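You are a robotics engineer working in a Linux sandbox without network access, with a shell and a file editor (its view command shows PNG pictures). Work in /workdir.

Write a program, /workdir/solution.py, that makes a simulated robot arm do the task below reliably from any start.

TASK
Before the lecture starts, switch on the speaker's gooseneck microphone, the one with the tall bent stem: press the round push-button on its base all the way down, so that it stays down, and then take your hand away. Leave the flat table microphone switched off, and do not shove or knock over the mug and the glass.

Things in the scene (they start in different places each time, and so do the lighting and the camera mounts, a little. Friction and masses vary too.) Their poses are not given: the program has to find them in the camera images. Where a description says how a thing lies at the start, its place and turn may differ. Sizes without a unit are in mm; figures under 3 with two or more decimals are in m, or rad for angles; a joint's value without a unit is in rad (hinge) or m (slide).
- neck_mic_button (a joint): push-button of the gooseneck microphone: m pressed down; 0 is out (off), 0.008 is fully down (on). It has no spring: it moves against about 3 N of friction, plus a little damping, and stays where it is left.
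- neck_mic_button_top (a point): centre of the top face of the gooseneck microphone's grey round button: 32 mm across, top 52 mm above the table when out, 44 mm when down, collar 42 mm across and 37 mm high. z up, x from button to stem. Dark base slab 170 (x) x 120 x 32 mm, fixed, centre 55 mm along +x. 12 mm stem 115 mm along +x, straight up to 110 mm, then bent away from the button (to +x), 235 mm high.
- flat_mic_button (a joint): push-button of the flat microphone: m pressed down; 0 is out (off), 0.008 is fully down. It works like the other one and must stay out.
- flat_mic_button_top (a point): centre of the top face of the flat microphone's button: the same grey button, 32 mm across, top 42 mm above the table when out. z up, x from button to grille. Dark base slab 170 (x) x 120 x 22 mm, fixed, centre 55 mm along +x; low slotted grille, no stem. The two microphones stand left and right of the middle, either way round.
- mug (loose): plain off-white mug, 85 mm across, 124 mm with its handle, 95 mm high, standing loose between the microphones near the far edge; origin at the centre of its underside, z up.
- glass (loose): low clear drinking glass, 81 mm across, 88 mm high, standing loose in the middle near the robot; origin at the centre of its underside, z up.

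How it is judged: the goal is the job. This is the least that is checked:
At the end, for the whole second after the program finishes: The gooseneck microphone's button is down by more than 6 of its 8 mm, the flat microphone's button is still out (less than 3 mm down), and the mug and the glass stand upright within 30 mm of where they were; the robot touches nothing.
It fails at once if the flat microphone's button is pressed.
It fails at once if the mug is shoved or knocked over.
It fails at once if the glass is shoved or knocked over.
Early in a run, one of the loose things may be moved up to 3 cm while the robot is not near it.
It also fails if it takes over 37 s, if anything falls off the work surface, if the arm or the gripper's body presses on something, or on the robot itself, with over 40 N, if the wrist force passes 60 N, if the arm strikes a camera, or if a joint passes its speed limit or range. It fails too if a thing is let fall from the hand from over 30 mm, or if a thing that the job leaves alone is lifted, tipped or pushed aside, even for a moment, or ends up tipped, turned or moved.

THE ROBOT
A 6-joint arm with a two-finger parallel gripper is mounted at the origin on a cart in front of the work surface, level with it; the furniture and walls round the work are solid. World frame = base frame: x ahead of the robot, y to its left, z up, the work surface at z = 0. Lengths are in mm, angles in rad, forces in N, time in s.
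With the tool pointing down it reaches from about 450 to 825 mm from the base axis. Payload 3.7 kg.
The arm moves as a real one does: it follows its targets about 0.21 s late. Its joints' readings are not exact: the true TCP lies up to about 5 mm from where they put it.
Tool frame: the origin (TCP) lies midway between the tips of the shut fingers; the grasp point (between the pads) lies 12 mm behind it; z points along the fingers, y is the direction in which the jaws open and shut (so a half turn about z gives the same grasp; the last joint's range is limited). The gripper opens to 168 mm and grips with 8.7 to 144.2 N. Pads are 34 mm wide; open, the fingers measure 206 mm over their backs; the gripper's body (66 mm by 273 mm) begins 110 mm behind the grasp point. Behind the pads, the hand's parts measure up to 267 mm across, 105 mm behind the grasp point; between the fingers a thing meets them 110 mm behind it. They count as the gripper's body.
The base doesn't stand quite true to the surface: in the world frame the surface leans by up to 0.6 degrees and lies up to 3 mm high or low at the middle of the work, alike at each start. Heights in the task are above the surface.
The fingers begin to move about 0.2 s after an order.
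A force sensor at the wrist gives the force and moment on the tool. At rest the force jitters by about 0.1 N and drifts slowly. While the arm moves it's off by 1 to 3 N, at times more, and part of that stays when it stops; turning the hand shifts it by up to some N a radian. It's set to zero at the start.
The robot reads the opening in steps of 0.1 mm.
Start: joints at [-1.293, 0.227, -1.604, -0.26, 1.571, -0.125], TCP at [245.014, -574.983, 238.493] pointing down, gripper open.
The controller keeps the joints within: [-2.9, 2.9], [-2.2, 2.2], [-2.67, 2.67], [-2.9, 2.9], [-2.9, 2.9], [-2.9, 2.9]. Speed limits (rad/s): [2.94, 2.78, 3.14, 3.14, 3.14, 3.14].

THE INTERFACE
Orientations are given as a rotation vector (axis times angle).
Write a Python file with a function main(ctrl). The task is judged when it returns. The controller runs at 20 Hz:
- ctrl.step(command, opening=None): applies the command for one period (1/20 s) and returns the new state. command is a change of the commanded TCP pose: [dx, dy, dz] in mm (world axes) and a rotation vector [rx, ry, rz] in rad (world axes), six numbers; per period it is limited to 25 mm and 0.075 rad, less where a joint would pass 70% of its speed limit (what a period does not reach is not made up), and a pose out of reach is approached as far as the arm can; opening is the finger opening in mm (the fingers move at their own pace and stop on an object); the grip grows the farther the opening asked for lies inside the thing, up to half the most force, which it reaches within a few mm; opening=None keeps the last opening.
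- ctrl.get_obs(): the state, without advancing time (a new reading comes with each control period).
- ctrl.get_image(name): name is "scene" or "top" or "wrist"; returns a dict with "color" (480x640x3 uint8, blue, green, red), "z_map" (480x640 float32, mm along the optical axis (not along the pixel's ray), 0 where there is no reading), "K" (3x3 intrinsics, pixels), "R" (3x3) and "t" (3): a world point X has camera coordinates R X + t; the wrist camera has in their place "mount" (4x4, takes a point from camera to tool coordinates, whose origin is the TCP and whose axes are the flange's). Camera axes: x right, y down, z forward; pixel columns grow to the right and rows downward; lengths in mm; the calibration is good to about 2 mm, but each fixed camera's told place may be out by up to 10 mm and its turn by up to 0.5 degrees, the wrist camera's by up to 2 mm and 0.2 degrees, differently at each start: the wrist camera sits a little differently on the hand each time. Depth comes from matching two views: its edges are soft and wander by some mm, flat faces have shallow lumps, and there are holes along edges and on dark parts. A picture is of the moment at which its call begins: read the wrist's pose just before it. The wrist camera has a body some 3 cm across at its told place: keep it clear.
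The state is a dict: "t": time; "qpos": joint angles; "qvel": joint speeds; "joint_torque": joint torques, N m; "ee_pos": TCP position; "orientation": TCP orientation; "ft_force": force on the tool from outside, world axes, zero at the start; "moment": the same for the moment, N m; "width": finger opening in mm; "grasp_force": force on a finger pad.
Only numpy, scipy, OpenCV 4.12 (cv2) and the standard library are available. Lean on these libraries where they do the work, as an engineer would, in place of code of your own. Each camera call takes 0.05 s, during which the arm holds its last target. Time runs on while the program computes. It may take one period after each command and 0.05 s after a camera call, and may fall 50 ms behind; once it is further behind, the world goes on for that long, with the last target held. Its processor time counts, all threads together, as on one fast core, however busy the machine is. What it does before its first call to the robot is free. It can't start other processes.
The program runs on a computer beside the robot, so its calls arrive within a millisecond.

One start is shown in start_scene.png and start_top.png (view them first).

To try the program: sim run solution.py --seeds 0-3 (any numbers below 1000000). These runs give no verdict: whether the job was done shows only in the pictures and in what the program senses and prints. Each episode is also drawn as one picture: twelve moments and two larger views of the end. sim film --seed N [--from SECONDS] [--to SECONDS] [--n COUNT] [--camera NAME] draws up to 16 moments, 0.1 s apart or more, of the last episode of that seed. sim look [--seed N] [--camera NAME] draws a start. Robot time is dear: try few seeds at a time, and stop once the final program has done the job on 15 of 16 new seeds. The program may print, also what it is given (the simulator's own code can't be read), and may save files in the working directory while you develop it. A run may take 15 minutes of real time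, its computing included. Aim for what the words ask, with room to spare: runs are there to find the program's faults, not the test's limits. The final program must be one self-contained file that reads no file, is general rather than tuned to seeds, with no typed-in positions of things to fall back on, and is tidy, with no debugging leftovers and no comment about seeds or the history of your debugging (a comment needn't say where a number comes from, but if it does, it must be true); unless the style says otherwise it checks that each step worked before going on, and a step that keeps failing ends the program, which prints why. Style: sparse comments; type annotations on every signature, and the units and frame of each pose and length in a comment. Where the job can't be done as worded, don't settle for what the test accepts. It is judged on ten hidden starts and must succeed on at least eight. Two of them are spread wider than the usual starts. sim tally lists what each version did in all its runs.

View /workdir/start_scene.png

View /workdir/start_top.png

```bash
cd /workdir; ls -la; sim --help; python3 -V
```

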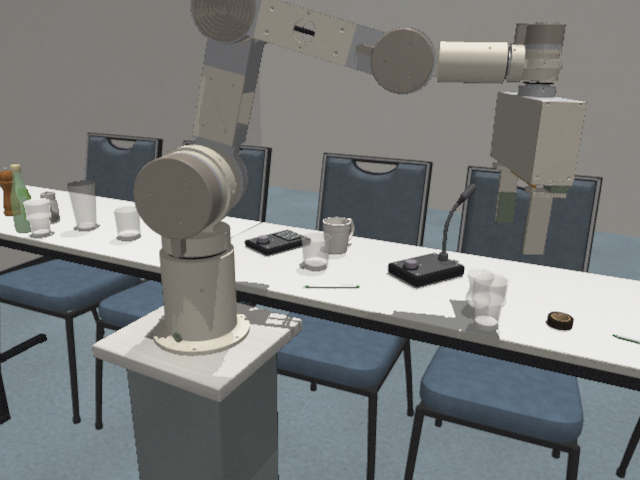

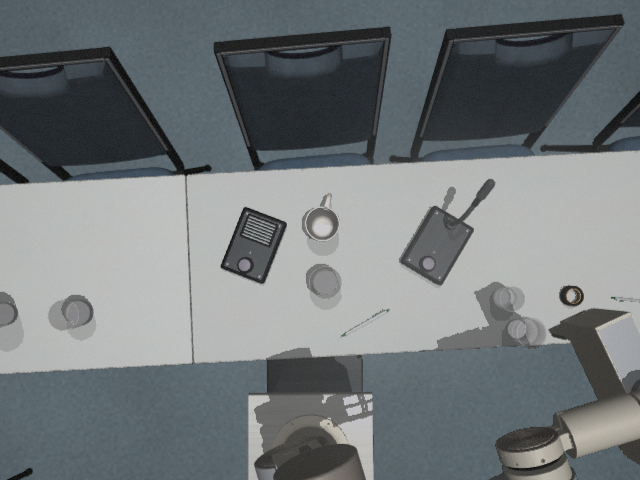

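```text
total 880
drwxr-xr-x  3 agent agent   4096 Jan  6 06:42 .
drwxr-xr-x 23 root  root    4096 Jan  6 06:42 ..
drwxr-xr-x  2 agent agent   4096 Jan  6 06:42 pics
-rw-r--r--  1 agent agent 432866 Jan  1  1970 start_scene.png
-rw-r--r--  1 agent agent 454320 Jan  1  1970 start_top.png
usage: sim [-h] {run,look,film,tally} ...

positional arguments:
  {run,look,film,tally}

options:
  -h, --help            show this help message and exit
Python 3.13.15
```

```bash
cd /workdir; sim run --help; sim look --help; sim film --help; for s in 1 2 3 4 5 6; do sim look --seed $s --camera top; done; sim look --seed 1 --camera wrist; ls pics
```

```text
usage: sim run [-h] [--seeds SEEDS] [--film] program

positional arguments:
  program

options:
  -h, --help     show this help message and exit
  --seeds SEEDS
  --film
usage: sim look [-h] [--seed SEED] [--camera CAMERA]

options:
  -h, --help       show this help message and exit
  --seed SEED
  --camera CAMERA
usage: sim film [-h] [--seed SEED] [--from START] [--to STOP] [--n N]
                [--camera CAMERA]

options:
  -h, --help       show this help message and exit
  --seed SEED
  --from START
  --to STOP
  --n N
  --camera CAMERA
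picture: /workdir/pics/look_1.png
picture: /workdir/pics/look_2.png
picture: /workdir/pics/look_3.png
picture: /workdir/pics/look_4.png
picture: /workdir/pics/look_5.png
picture: /workdir/pics/look_6.png
picture: /workdir/pics/look_7.png
look_1.png
look_2.png
look_3.png
look_4.png
look_5.png
look_6.png
look_7.png
```

```bash
cd /workdir; python3 -c "
import cv2,numpy as np
im=[cv2.imread(f'pics/look_{i}.png') for i in range(1,8)]
print([i.shape for i in im])
cv2.imwrite('m.png',np.vstack([np.hstack(im[:3]),np.hstack(im[3:6])]))"
```

View /workdir/m.png

View /workdir/pics/look_7.png

```text
[(480, 640, 3), (480, 640, 3), (480, 640, 3), (480, 640, 3), (480, 640, 3), (480, 640, 3), (480, 640, 3)]
```

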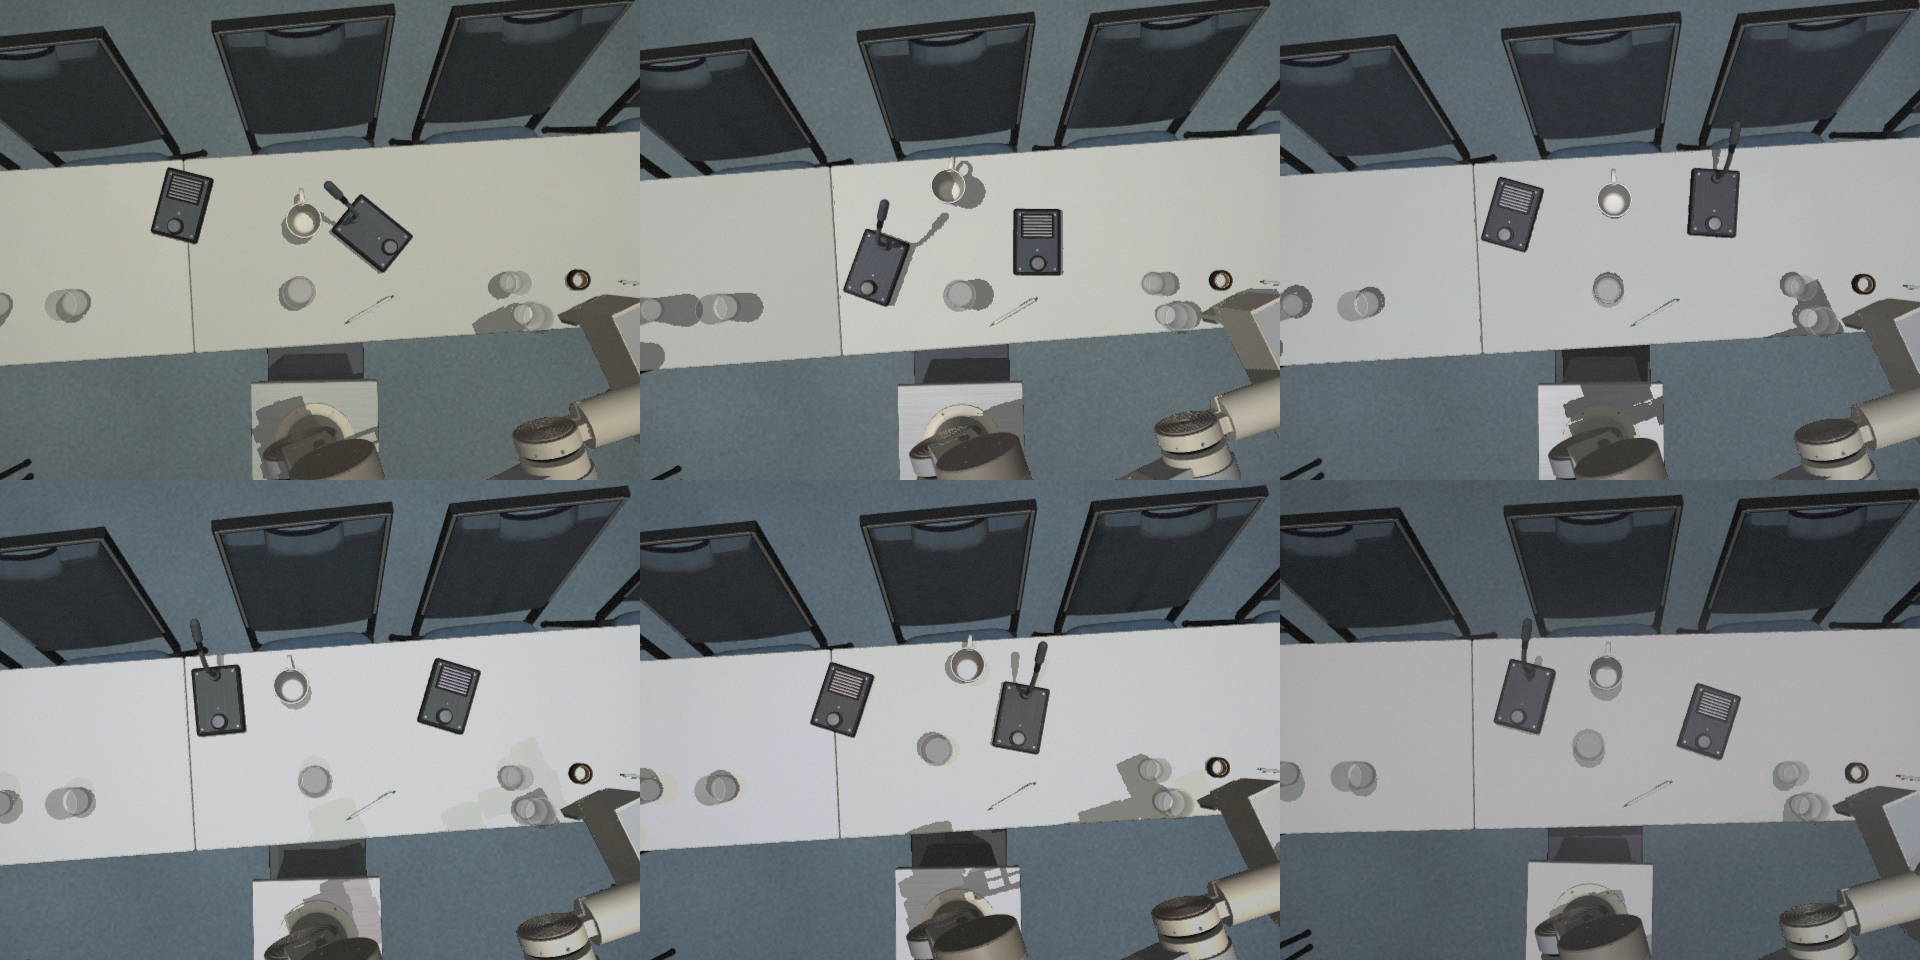

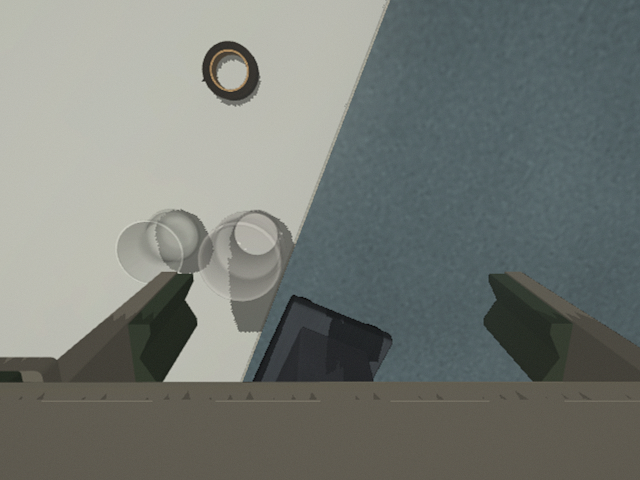

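```bash
cd /workdir; mkdir -p data; cat > grab.py <<'E'
import pickle,time,numpy as np
def main(ctrl):
    o=ctrl.get_obs()
    d={n:ctrl.get_image(n) for n in("top","scene","wrist")}
    d['obs']=o
    pickle.dump(d,open(f'/workdir/data/g{time.time_ns()}.pkl','wb'))
    np.set_printoptions(precision=3,suppress=True)
    print(o); print(d['top']['K'],d['top']['R'],d['top']['t'],d['wrist']['K'],d['wrist']['mount'])
E
sim run grab.py --seeds 1-4; ls data
```

```text
seed 1: ran (1.45 s)
  peaks (forces smoothed over 0.04 s; joint_speed as a share of its limit): {'wrist_N': 0.03, 'joint_speed': 0.0}
  printed:
    {'t': 0.0, 'qpos': array([-1.293,  0.227, -1.605, -0.26 ,  1.571, -0.125]), 'qvel': array([-0.001,  0.001, -0.003, -0.   ,  0.004,  0.003]), 'joint_torque': array([  0.335, -50.244,  33.508,  -8.748,   0.02 ,   0.01 ]), 'ee_pos': array([ 244.889, -574.552,  237.958]), 'orientation': array([-2.62 ,  1.732,  0.001]), 'ft_force': array([0., 0., 0.]), 'moment': array([0.007, 0.005, 0.003]), 'grasp_force': 0.0, 'width': 168.046}
    [[542.654   0.    322.382]
     [  0.    542.654 244.275]
     [  0.      0.      1.   ]] [[-0.019 -1.     0.011]
     [-1.     0.019 -0.022]
     [ 0.022 -0.011 -1.   ]] [  -6.692  488.877 1360.944] [[408.796   0.    315.   ]
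     [  0.    408.796 246.141]
     [  0.      0.      1.   ]] [[   0.002   -0.963   -0.271   93.31 ]
     [   1.       0.001    0.001  -15.86 ]
     [  -0.      -0.271    0.963 -218.67 ]
     [   0.       0.       0.       1.   ]]
seed 2: ran (1.45 s)
  peaks (forces smoothed over 0.04 s; joint_speed as a share of its limit): {'wrist_N': 0.03, 'joint_speed': 0.0}
  printed:
    {'t': 0.0, 'qpos': array([-1.293,  0.227, -1.605, -0.26 ,  1.571, -0.125]), 'qvel': array([-0.001, -0.002,  0.002,  0.001,  0.002, -0.003]), 'joint_torque': array([  0.332, -50.254,  33.502,  -8.75 ,   0.009,  -0.008]), 'ee_pos': array([ 244.89 , -574.551,  237.958]), 'orientation': array([-2.62 ,  1.732,  0.001]), 'ft_force': array([0., 0., 0.]), 'moment': array([-0.   ,  0.001,  0.001]), 'grasp_force': 0.0, 'width': 168.046}
    [[542.654   0.    322.382]
     [  0.    542.654 244.275]
     [  0.      0.      1.   ]] [[-0.03  -1.     0.002]
     [-0.998  0.03  -0.046]
     [ 0.046 -0.003 -0.999]] [   0.786  512.837 1382.753] [[408.796   0.    315.   ]
     [  0.    408.796 246.141]
     [  0.      0.      1.   ]] [[   0.002   -0.963   -0.271   93.309]
     [   1.       0.001    0.001  -15.865]
     [  -0.      -0.271    0.963 -218.669]
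     [   0.       0.       0.       1.   ]]
seed 3: ran (1.45 s)
  peaks (forces smoothed over 0.04 s; joint_speed as a share of its limit): {'wrist_N': 0.03, 'joint_speed': 0.0}
  printed:
    {'t': 0.0, 'qpos': array([-1.293,  0.227, -1.605, -0.26 ,  1.571, -0.125]), 'qvel': array([-0.002,  0.002,  0.   ,  0.002, -0.001, -0.002]), 'joint_torque': array([  0.323, -50.271,  33.5  ,  -8.738,   0.014,  -0.001]), 'ee_pos': array([ 244.89 , -574.55 ,  237.957]), 'orientation': array([-2.62 ,  1.732,  0.001]), 'ft_force': array([0., 0., 0.]), 'moment': array([-0.006,  0.001,  0.004]), 'grasp_force': 0.0, 'width': 168.046}
    [[542.654   0.    322.382]
     [  0.    542.654 244.275]
     [  0.      0.      1.   ]] [[-0.012 -1.     0.007]
     [-0.999  0.012 -0.03 ]
     [ 0.03  -0.007 -1.   ]] [ -13.72   504.955 1384.389] [[408.796   0.    315.   ]
     [  0.    408.796 246.141]
     [  0.      0.      1.   ]] [[   0.002   -0.963   -0.271   93.31 ]
     [   1.       0.001    0.001  -15.86 ]
     [  -0.      -0.271    0.963 -218.67 ]
     [   0.       0.       0.       1.   ]]
seed 4: ran (1.45 s)
  peaks (forces smoothed over 0.04 s; joint_speed as a share of its limit): {'wrist_N': 0.03, 'joint_speed': 0.0}
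  printed:
    {'t': 0.0, 'qpos': array([-1.293,  0.227, -1.605, -0.26 ,  1.571, -0.125]), 'qvel': array([-0.001,  0.001, -0.001, -0.002, -0.002,  0.   ]), 'joint_torque': array([  0.33 , -50.263,  33.5  ,  -8.746,  -0.001,  -0.006]), 'ee_pos': array([ 244.889, -574.55 ,  237.957]), 'orientation': array([-2.62 ,  1.732,  0.001]), 'ft_force': array([0., 0., 0.]), 'moment': array([ 0.001, -0.002,  0.009]), 'grasp_force': 0.0, 'width': 168.046}
    [[542.654   0.    322.382]
     [  0.    542.654 244.275]
     [  0.      0.      1.   ]] [[-0.036 -0.999  0.014]
     [-0.998  0.035 -0.049]
     [ 0.048 -0.015 -0.999]] [  -5.263  527.726 1342.151] [[408.796   0.    315.   ]
     [  0.    408.796 246.141]
     [  0.      0.      1.   ]] [[   0.002   -0.963   -0.271   93.31 ]
     [   1.       0.001    0.001  -15.859]
     [  -0.      -0.271    0.963 -218.67 ]
     [   0.       0.       0.       1.   ]]
4 run
g1799217810755230804.pkl
g1799217810904712115.pkl
g1799217811110760459.pkl
g1799217811602983930.pkl
```

```bash
cd /workdir; cat > v.py <<'E'
import pickle,glob,cv2,numpy as np
rows=[]
for f in sorted(glob.glob('data/g*.pkl')):
    d=pickle.load(open(f,'rb')); r=[]
    for n in('top','scene'):
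        im=d[n];z=im['z_map'];v,u=np.indices(z.shape)
        P=(np.stack([u,v,np.ones_like(u)],-1)@np.linalg.inv(im['K']).T*z[...,None]-im['t'])@im['R']
        h=cv2.applyColorMap(np.clip((P[...,2]+20)*2,0,255).astype('u1'),cv2.COLORMAP_TURBO);h[z==0]=0
        r.append(h)
        print(n,-im['R'].T@im['t'])
    rows.append(np.hstack([d['top']['color']]+r))
cv2.imwrite('m.png',np.vstack(rows))
E
python3 v.py
```

View /workdir/m.png

```text
top [ 463.2062524    -9.99530716 1398.94311464]
scene [-774.55346563 -671.64890696  551.04657319]
top [ 448.44356428   -9.7741904  1404.92361937]
scene [-785.4247     -684.26157979  546.62659804]
top [ 4.58540659e+02 -5.83550485e-01  1.37147894e+03]
scene [-761.59835203 -667.67487079  540.62700697]
top [ 461.53183733   -2.99562345 1366.3349302 ]
scene [-768.43741604 -661.9419265   565.84485423]
```

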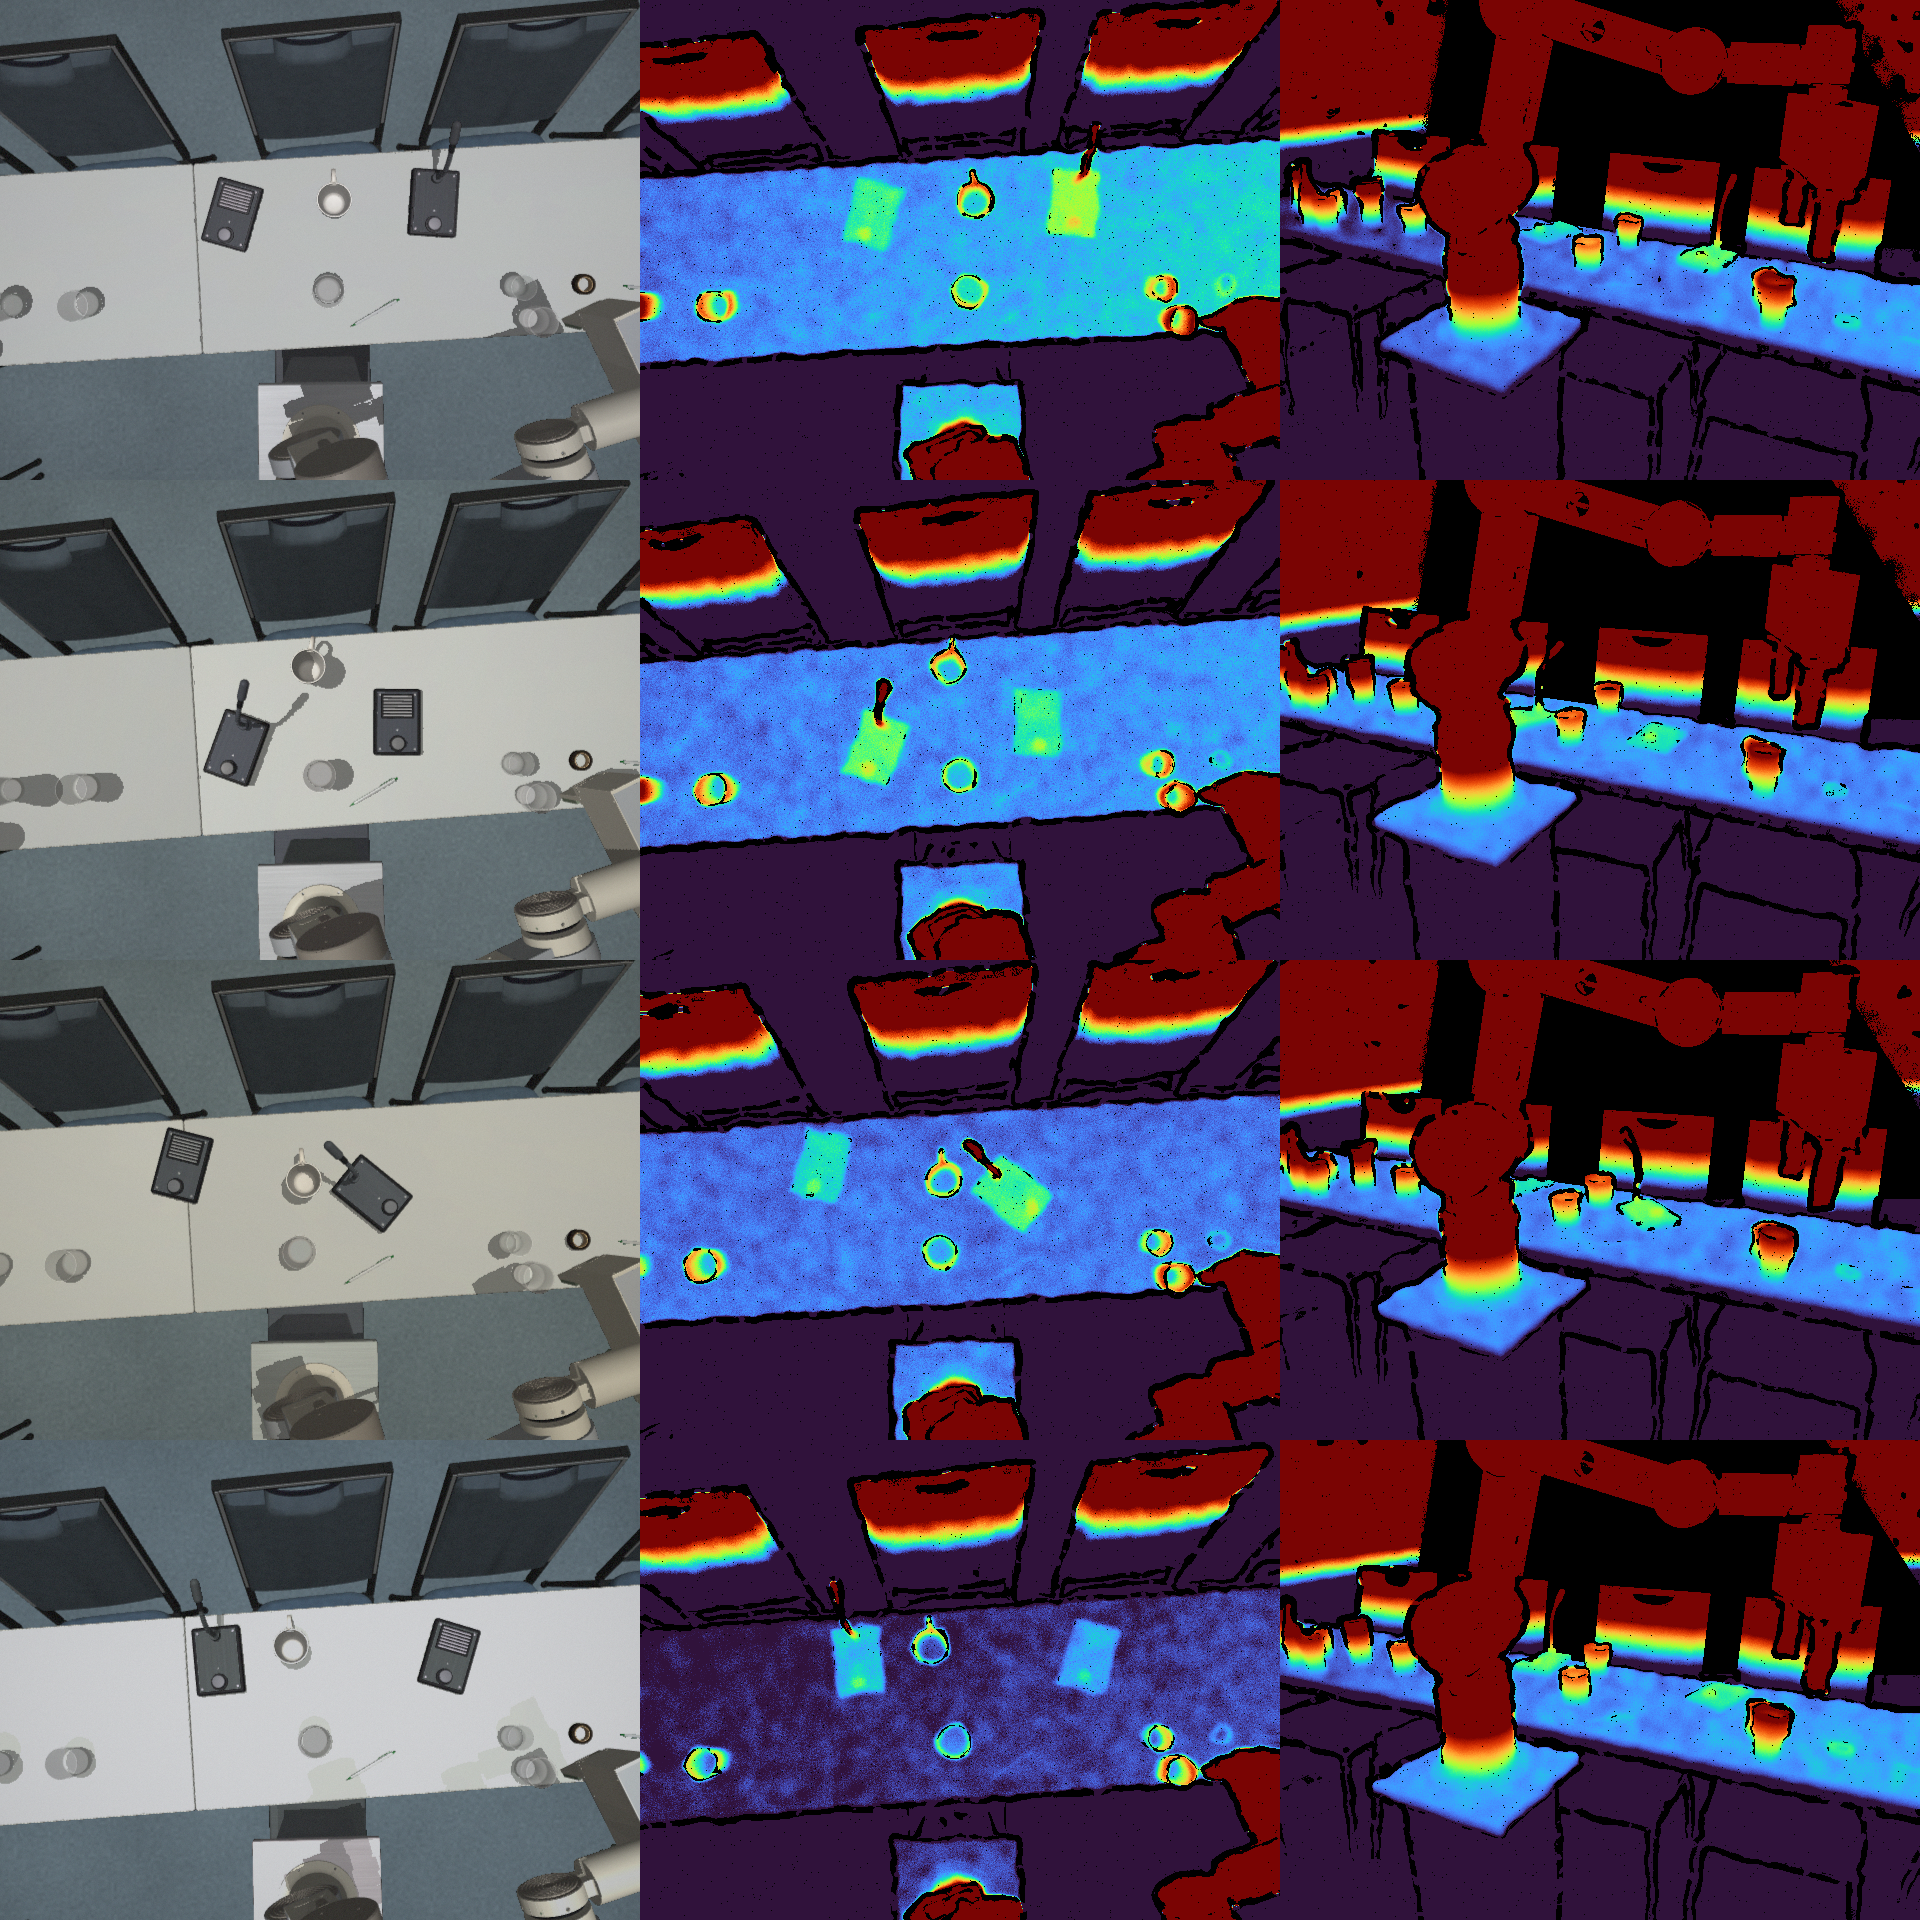

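```bash
cd /workdir; cat > solution.py <<'E'
"""Switch on the gooseneck microphone by pressing its button with the shut fingertips.

Lengths are in mm, angles in rad, forces in N. Poses are in the world (base) frame and
heights are above the table, unless a comment says otherwise.
"""
from dataclasses import dataclass
from typing import Any

import cv2
import numpy as np
from scipy.spatial.transform import Rotation

PERIOD = 0.05  # s

# Gooseneck microphone, mm; x runs from the button to the stem, heights above the table.
SLAB_SIZE = (170.0, 120.0)
SLAB_HEIGHT = 32.0
SLAB_CENTRE_X = 55.0
STEM_X = 115.0
BUTTON_RADIUS = 16.0
BUTTON_OUT = 52.0
BUTTON_DOWN = 44.0

# TCP heights, mm above the table.
TRAVEL_HEIGHT = 310.0
LOOK_HEIGHT = 190.0


class StepFailed(Exception):
    pass


@dataclass
class Microphone:
    button: np.ndarray  # centre of the button's top face when out, mm, world
    yaw: float  # direction from button to stem, rad about world z


def wrap(angle: float) -> float:
    return (angle + np.pi) % (2 * np.pi) - np.pi


def pixel_rays(image: dict) -> np.ndarray:
    """Each pixel's ray in the camera frame, scaled to unit depth."""
    rows, cols = np.indices(image["z_map"].shape)
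    return np.dstack([cols, rows, np.ones_like(rows)]) @ np.linalg.inv(image["K"]).T


def fit_plane(points: np.ndarray) -> np.ndarray:
    """Dominant level plane z = a x + b y + c of the points (mm, world), as (a, b, c)."""
    if len(points) < 200:
        raise StepFailed("too few depth readings to fit a surface")
    design = np.c_[points[:, :2], np.ones(len(points))]
    plane = np.array([0.0, 0.0, np.median(points[:, 2])])
    for band in (15.0, 8.0, 5.0, 4.0):  # mm
        near = np.abs(points[:, 2] - design @ plane) < band
        plane = np.linalg.lstsq(design[near], points[near, 2], rcond=None)[0]
    return plane


def plane_z(plane: np.ndarray, points: np.ndarray) -> np.ndarray:
    """z of the plane under the points (mm, world)."""
    return points[..., :2] @ plane[:2] + plane[2]


def find_microphone(image: dict) -> Microphone:
    """Locate the gooseneck microphone in the top camera's image."""
    eye = -image["R"].T @ image["t"]  # mm, world
    rays = pixel_rays(image) @ image["R"]
    points = eye + rays * image["z_map"][..., None]  # mm, world
    valid = image["z_map"] > 0
    level = valid & (np.abs(points[..., 2]) < 40)
    table = fit_plane(points[level][::7])
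    height = points[..., 2] - plane_z(table, points)  # mm above the table

    grey = cv2.cvtColor(image["color"], cv2.COLOR_BGR2GRAY)
    dark = grey < 0.7 * np.median(grey[level])
    mask = (dark & valid & (height > 10) & (height < 65)).astype(np.uint8)
    mask = cv2.morphologyEx(mask, cv2.MORPH_CLOSE, np.ones((3, 3), np.uint8))
    outlines = cv2.findContours(mask, cv2.RETR_EXTERNAL, cv2.CHAIN_APPROX_SIMPLE)[0]
    cv2.drawContours(mask, outlines, -1, 1, cv2.FILLED)
    mask = cv2.morphologyEx(mask, cv2.MORPH_OPEN, cv2.getStructuringElement(cv2.MORPH_ELLIPSE, (13, 13)))
    count, labels = cv2.connectedComponents(mask)

    cloud, cloud_height = points[valid & (height > 10), :2], height[valid & (height > 10)]
    best, best_stem = None, 10
    for label in range(1, count):
        blob = labels == label
        centre, size, degrees = cv2.minAreaRect(points[blob & valid, :2].astype(np.float32))
        if np.abs(np.sort(size)[::-1] - SLAB_SIZE).max() > 30:
            continue
        axis = np.radians(degrees + (90 if size[0] < size[1] else 0))
        slab = np.median(height[blob & valid])
        for yaw in (axis, axis + np.pi):
            forward = np.array([np.cos(yaw), np.sin(yaw)])
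            button = np.array(centre) - SLAB_CENTRE_X * forward
            along = (cloud - button) @ forward  # mm, microphone frame
            across = (cloud - button) @ [-forward[1], forward[0]]
            cap = cloud_height[np.hypot(along, across) < BUTTON_RADIUS]
            stem = np.count_nonzero((along > STEM_X - 20) & (along < STEM_X + 110) & (np.abs(across) < 30)
                                    & (cloud_height > 125) & (cloud_height < 260))
            print(np.round(button), np.round(size), round(np.degrees(wrap(yaw))), round(slab,1), np.round(np.median(cap)-slab,1), stem)
            if stem > best_stem and len(cap) and np.median(cap) > slab + 5:
                top = np.append(button, plane_z(table, button) + BUTTON_OUT)
                best, best_stem = Microphone(top, wrap(yaw)), stem
    if best is None:
        raise StepFailed("no microphone with a tall stem in the top view")
    return best


def pointing_down(yaw: float) -> Rotation:
    """Tool orientation (world) with z down and x at the given yaw."""
    return Rotation.from_euler("xz", [np.pi, yaw])


class Arm:
    def __init__(self, ctrl: Any) -> None:
        self.ctrl = ctrl
        self.state = ctrl.get_obs()

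    @property
    def position(self) -> np.ndarray:
        """TCP, mm, world."""
        return np.array(self.state["ee_pos"])

    @property
    def rotation(self) -> Rotation:
        return Rotation.from_rotvec(self.state["orientation"])

    def step(self, shift: Any = (0, 0, 0), turn: Any = (0, 0, 0)) -> None:
        """One period with the fingers shut; shift in mm, turn in rad, world axes."""
        self.state = self.ctrl.step(np.r_[shift, turn], 0.0)

    def wait(self, seconds: float) -> None:
        for _ in range(round(seconds / PERIOD)):
            self.step()

    def move(self, goal: np.ndarray, yaw: float, speed: float = 250.0) -> None:
        """From rest, swing round the base to the TCP goal (mm, world); speed in mm/s."""
        start = self.position
        turn = (pointing_down(yaw) * self.rotation.inv()).as_rotvec()
        seconds = max(0.4, 1.5 * np.linalg.norm(goal - start) / speed, 1.5 * np.linalg.norm(turn) / 1.0)
        phase = np.linspace(0, 1, int(seconds / PERIOD) + 2)
        share = phase**2 * (3 - 2 * phase)
        ends = np.array([[np.hypot(p[0], p[1]), np.arctan2(p[1], p[0]), p[2]] for p in (start, goal)])
        radius, bearing, z = (ends[0] + np.outer(share, ends[1] - ends[0])).T
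        path = np.c_[radius * np.cos(bearing), radius * np.sin(bearing), z]
        for shift, part in zip(np.diff(path, axis=0), np.diff(share)):
            self.step(shift, part * turn)
        self.wait(0.5)
E
cat > t.py <<'E'
import pickle,glob,time,solution as s
for f in sorted(glob.glob('data/g*.pkl')):
    d=pickle.load(open(f,'rb'));t=time.time();print(s.find_microphone(d['top']),time.time()-t)
E
python3 t.py
cp solution.py probe.py; cat >> probe.py <<'E'

def main(ctrl):
    import pickle,time
    np.set_printoptions(precision=2,suppress=True)
    log=[];shots=[]
    st=ctrl.step
    class C:
        get_obs=staticmethod(ctrl.get_obs)
        def step(self,c,o):
            r=st(c,o);log.append((c,r));return r
    arm=Arm(C())
    m=find_microphone(ctrl.get_image('top'))
    t=m.button[2]-52
    def go(p,y,v=250):
        arm.move(p,y,v);print(round(arm.state['t'],2),arm.position-p,arm.state['qpos'],arm.state['ft_force'],arm.state['width'])
    def shot(): shots.append((ctrl.get_obs(),ctrl.get_image('wrist')))
    x=arm.rotation.apply([1,0,0])
    go(np.r_[arm.position[:2],t+310],np.arctan2(x[1],x[0]))
    go(np.r_[m.button[:2],t+310],m.yaw,350);shot()
    go(np.r_[m.button[:2],t+190],m.yaw);shot();shot()
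    go(np.r_[m.button[:2],t+150],m.yaw);shot()
    pickle.dump((m.button,m.yaw,log,shots),open(f'/workdir/data/p{time.time_ns()}.pkl','wb'))
E
sim run probe.py --seeds 1-2
```

```text
[ 662. -309.] [127. 173.] 174 31.0 21.8 0
[ 552. -298.] [127. 173.] -6 31.0 14.5 120
[637. 194.] [124. 170.] 163 23.7 1.4 0
[532. 226.] [124. 170.] -17 23.7 13.6 0
Microphone(button=array([ 552.38352665, -297.54865354,   63.38198796]), yaw=np.float64(-0.10343011936178925)) 0.1461331844329834
[ 568. -209.] [126. 170.] 178 23.1 2.3 0
[ 458. -205.] [126. 170.] -2 23.1 14.7 0
[510. 184.] [130. 172.] 159 32.0 18.8 0
[408. 224.] [130. 172.] -21 32.0 16.5 115
Microphone(button=array([407.59194735, 223.80383936,  53.80771149]), yaw=np.float64(-0.36711156310329685)) 0.05968141555786133
[646. 320.] [123. 171.] 164 23.4 3.4 0
[540. 349.] [123. 171.] -16 23.4 12.8 0
[ 477. -179.] [173. 126.] 49 32.0 16.5 155
[549. -96.] [173. 126.] -131 32.0 4.2 0
Microphone(button=array([ 477.04795665, -179.36025364,   50.26926243]), yaw=np.float64(0.8577077806830617)) 0.05934405326843262
[ 641. -364.] [122. 174.] 162 22.1 5.2 0
[ 536. -329.] [122. 174.] -18 22.1 14.2 0
[543. 233.] [174. 126.] 4 31.9 17.6 98
[653. 240.] [174. 126.] -176 31.9 18.7 0
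Microphone(button=array([543.27032135, 232.87949532,  34.31609999]), yaw=np.float64(0.06897874761479184)) 0.05708026885986328
seed 1: ran (8.32 s, 0.07 s of it while the program computed)
  peaks (forces smoothed over 0.04 s; joint_speed as a share of its limit): {'wrist_N': 2.48, 'joint_speed': 0.23}
  printed:
    [646. 320.] [123. 171.] 164 23.4 3.4 0
    [540. 349.] [123. 171.] -16 23.4 12.8 0
    [ 477. -179.] [173. 126.] 49 32.0 16.5 155
    [549. -96.] [173. 126.] -131 32.0 4.2 0
    1.07 [ 0.06 -0.2  -0.09] [-1.29  0.19 -1.43 -0.05  1.57 -0.13] [-0.08  0.17  0.1 ] 57.816
    4.62 [-0.04 -0.65  0.53] [-0.51 -0.15 -1.78 -0.06  1.57 -1.37] [-0.04  1.35 -0.07] 0.438
    5.92 [0.48 0.33 1.33] [-0.51 -0.06 -2.08 -0.45  1.57 -1.37] [-0.34  1.59 -0.14] 0.438
    6.97 [ 0.05  0.2  -0.29] [-0.51  0.01 -2.15 -0.6   1.57 -1.37] [-0.19  1.61  0.14] 0.438
seed 2: ran (8.76 s, 0.06 s of it while the program computed)
  peaks (forces smoothed over 0.04 s; joint_speed as a share of its limit): {'wrist_N': 2.56, 'joint_speed': 0.24}
  printed:
    [ 568. -209.] [126. 170.] 178 23.1 2.3 0
    [ 458. -205.] [126. 170.] -2 23.1 14.7 0
    [510. 184.] [130. 172.] 159 32.0 18.8 0
    [408. 224.] [130. 172.] -21 32.0 16.5 115
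    1.06 [ 0.05 -0.19 -0.11] [-1.29  0.19 -1.42 -0.04  1.57 -0.13] [-0.1  -0.26  0.11] 57.816
    5.06 [ 0.38 -0.69  0.54] [ 0.33 -0.3  -1.88 -0.01  1.57  0.7 ] [ 0.12  0.18 -0.12] 0.438
    6.36 [0.05 0.45 1.23] [ 0.33 -0.21 -2.2  -0.41  1.57  0.7 ] [-0.02  0.18 -0.11] 0.438
    7.41 [-0.06  0.2  -0.2 ] [ 0.33 -0.14 -2.28 -0.57  1.57  0.7 ] [-0.24  0.23  0.14] 0.438
seed 1 drawn, picture: /workdir/pics/film_6_1.png
seed 2 drawn, picture: /workdir/pics/film_6_2.png
2 run
```

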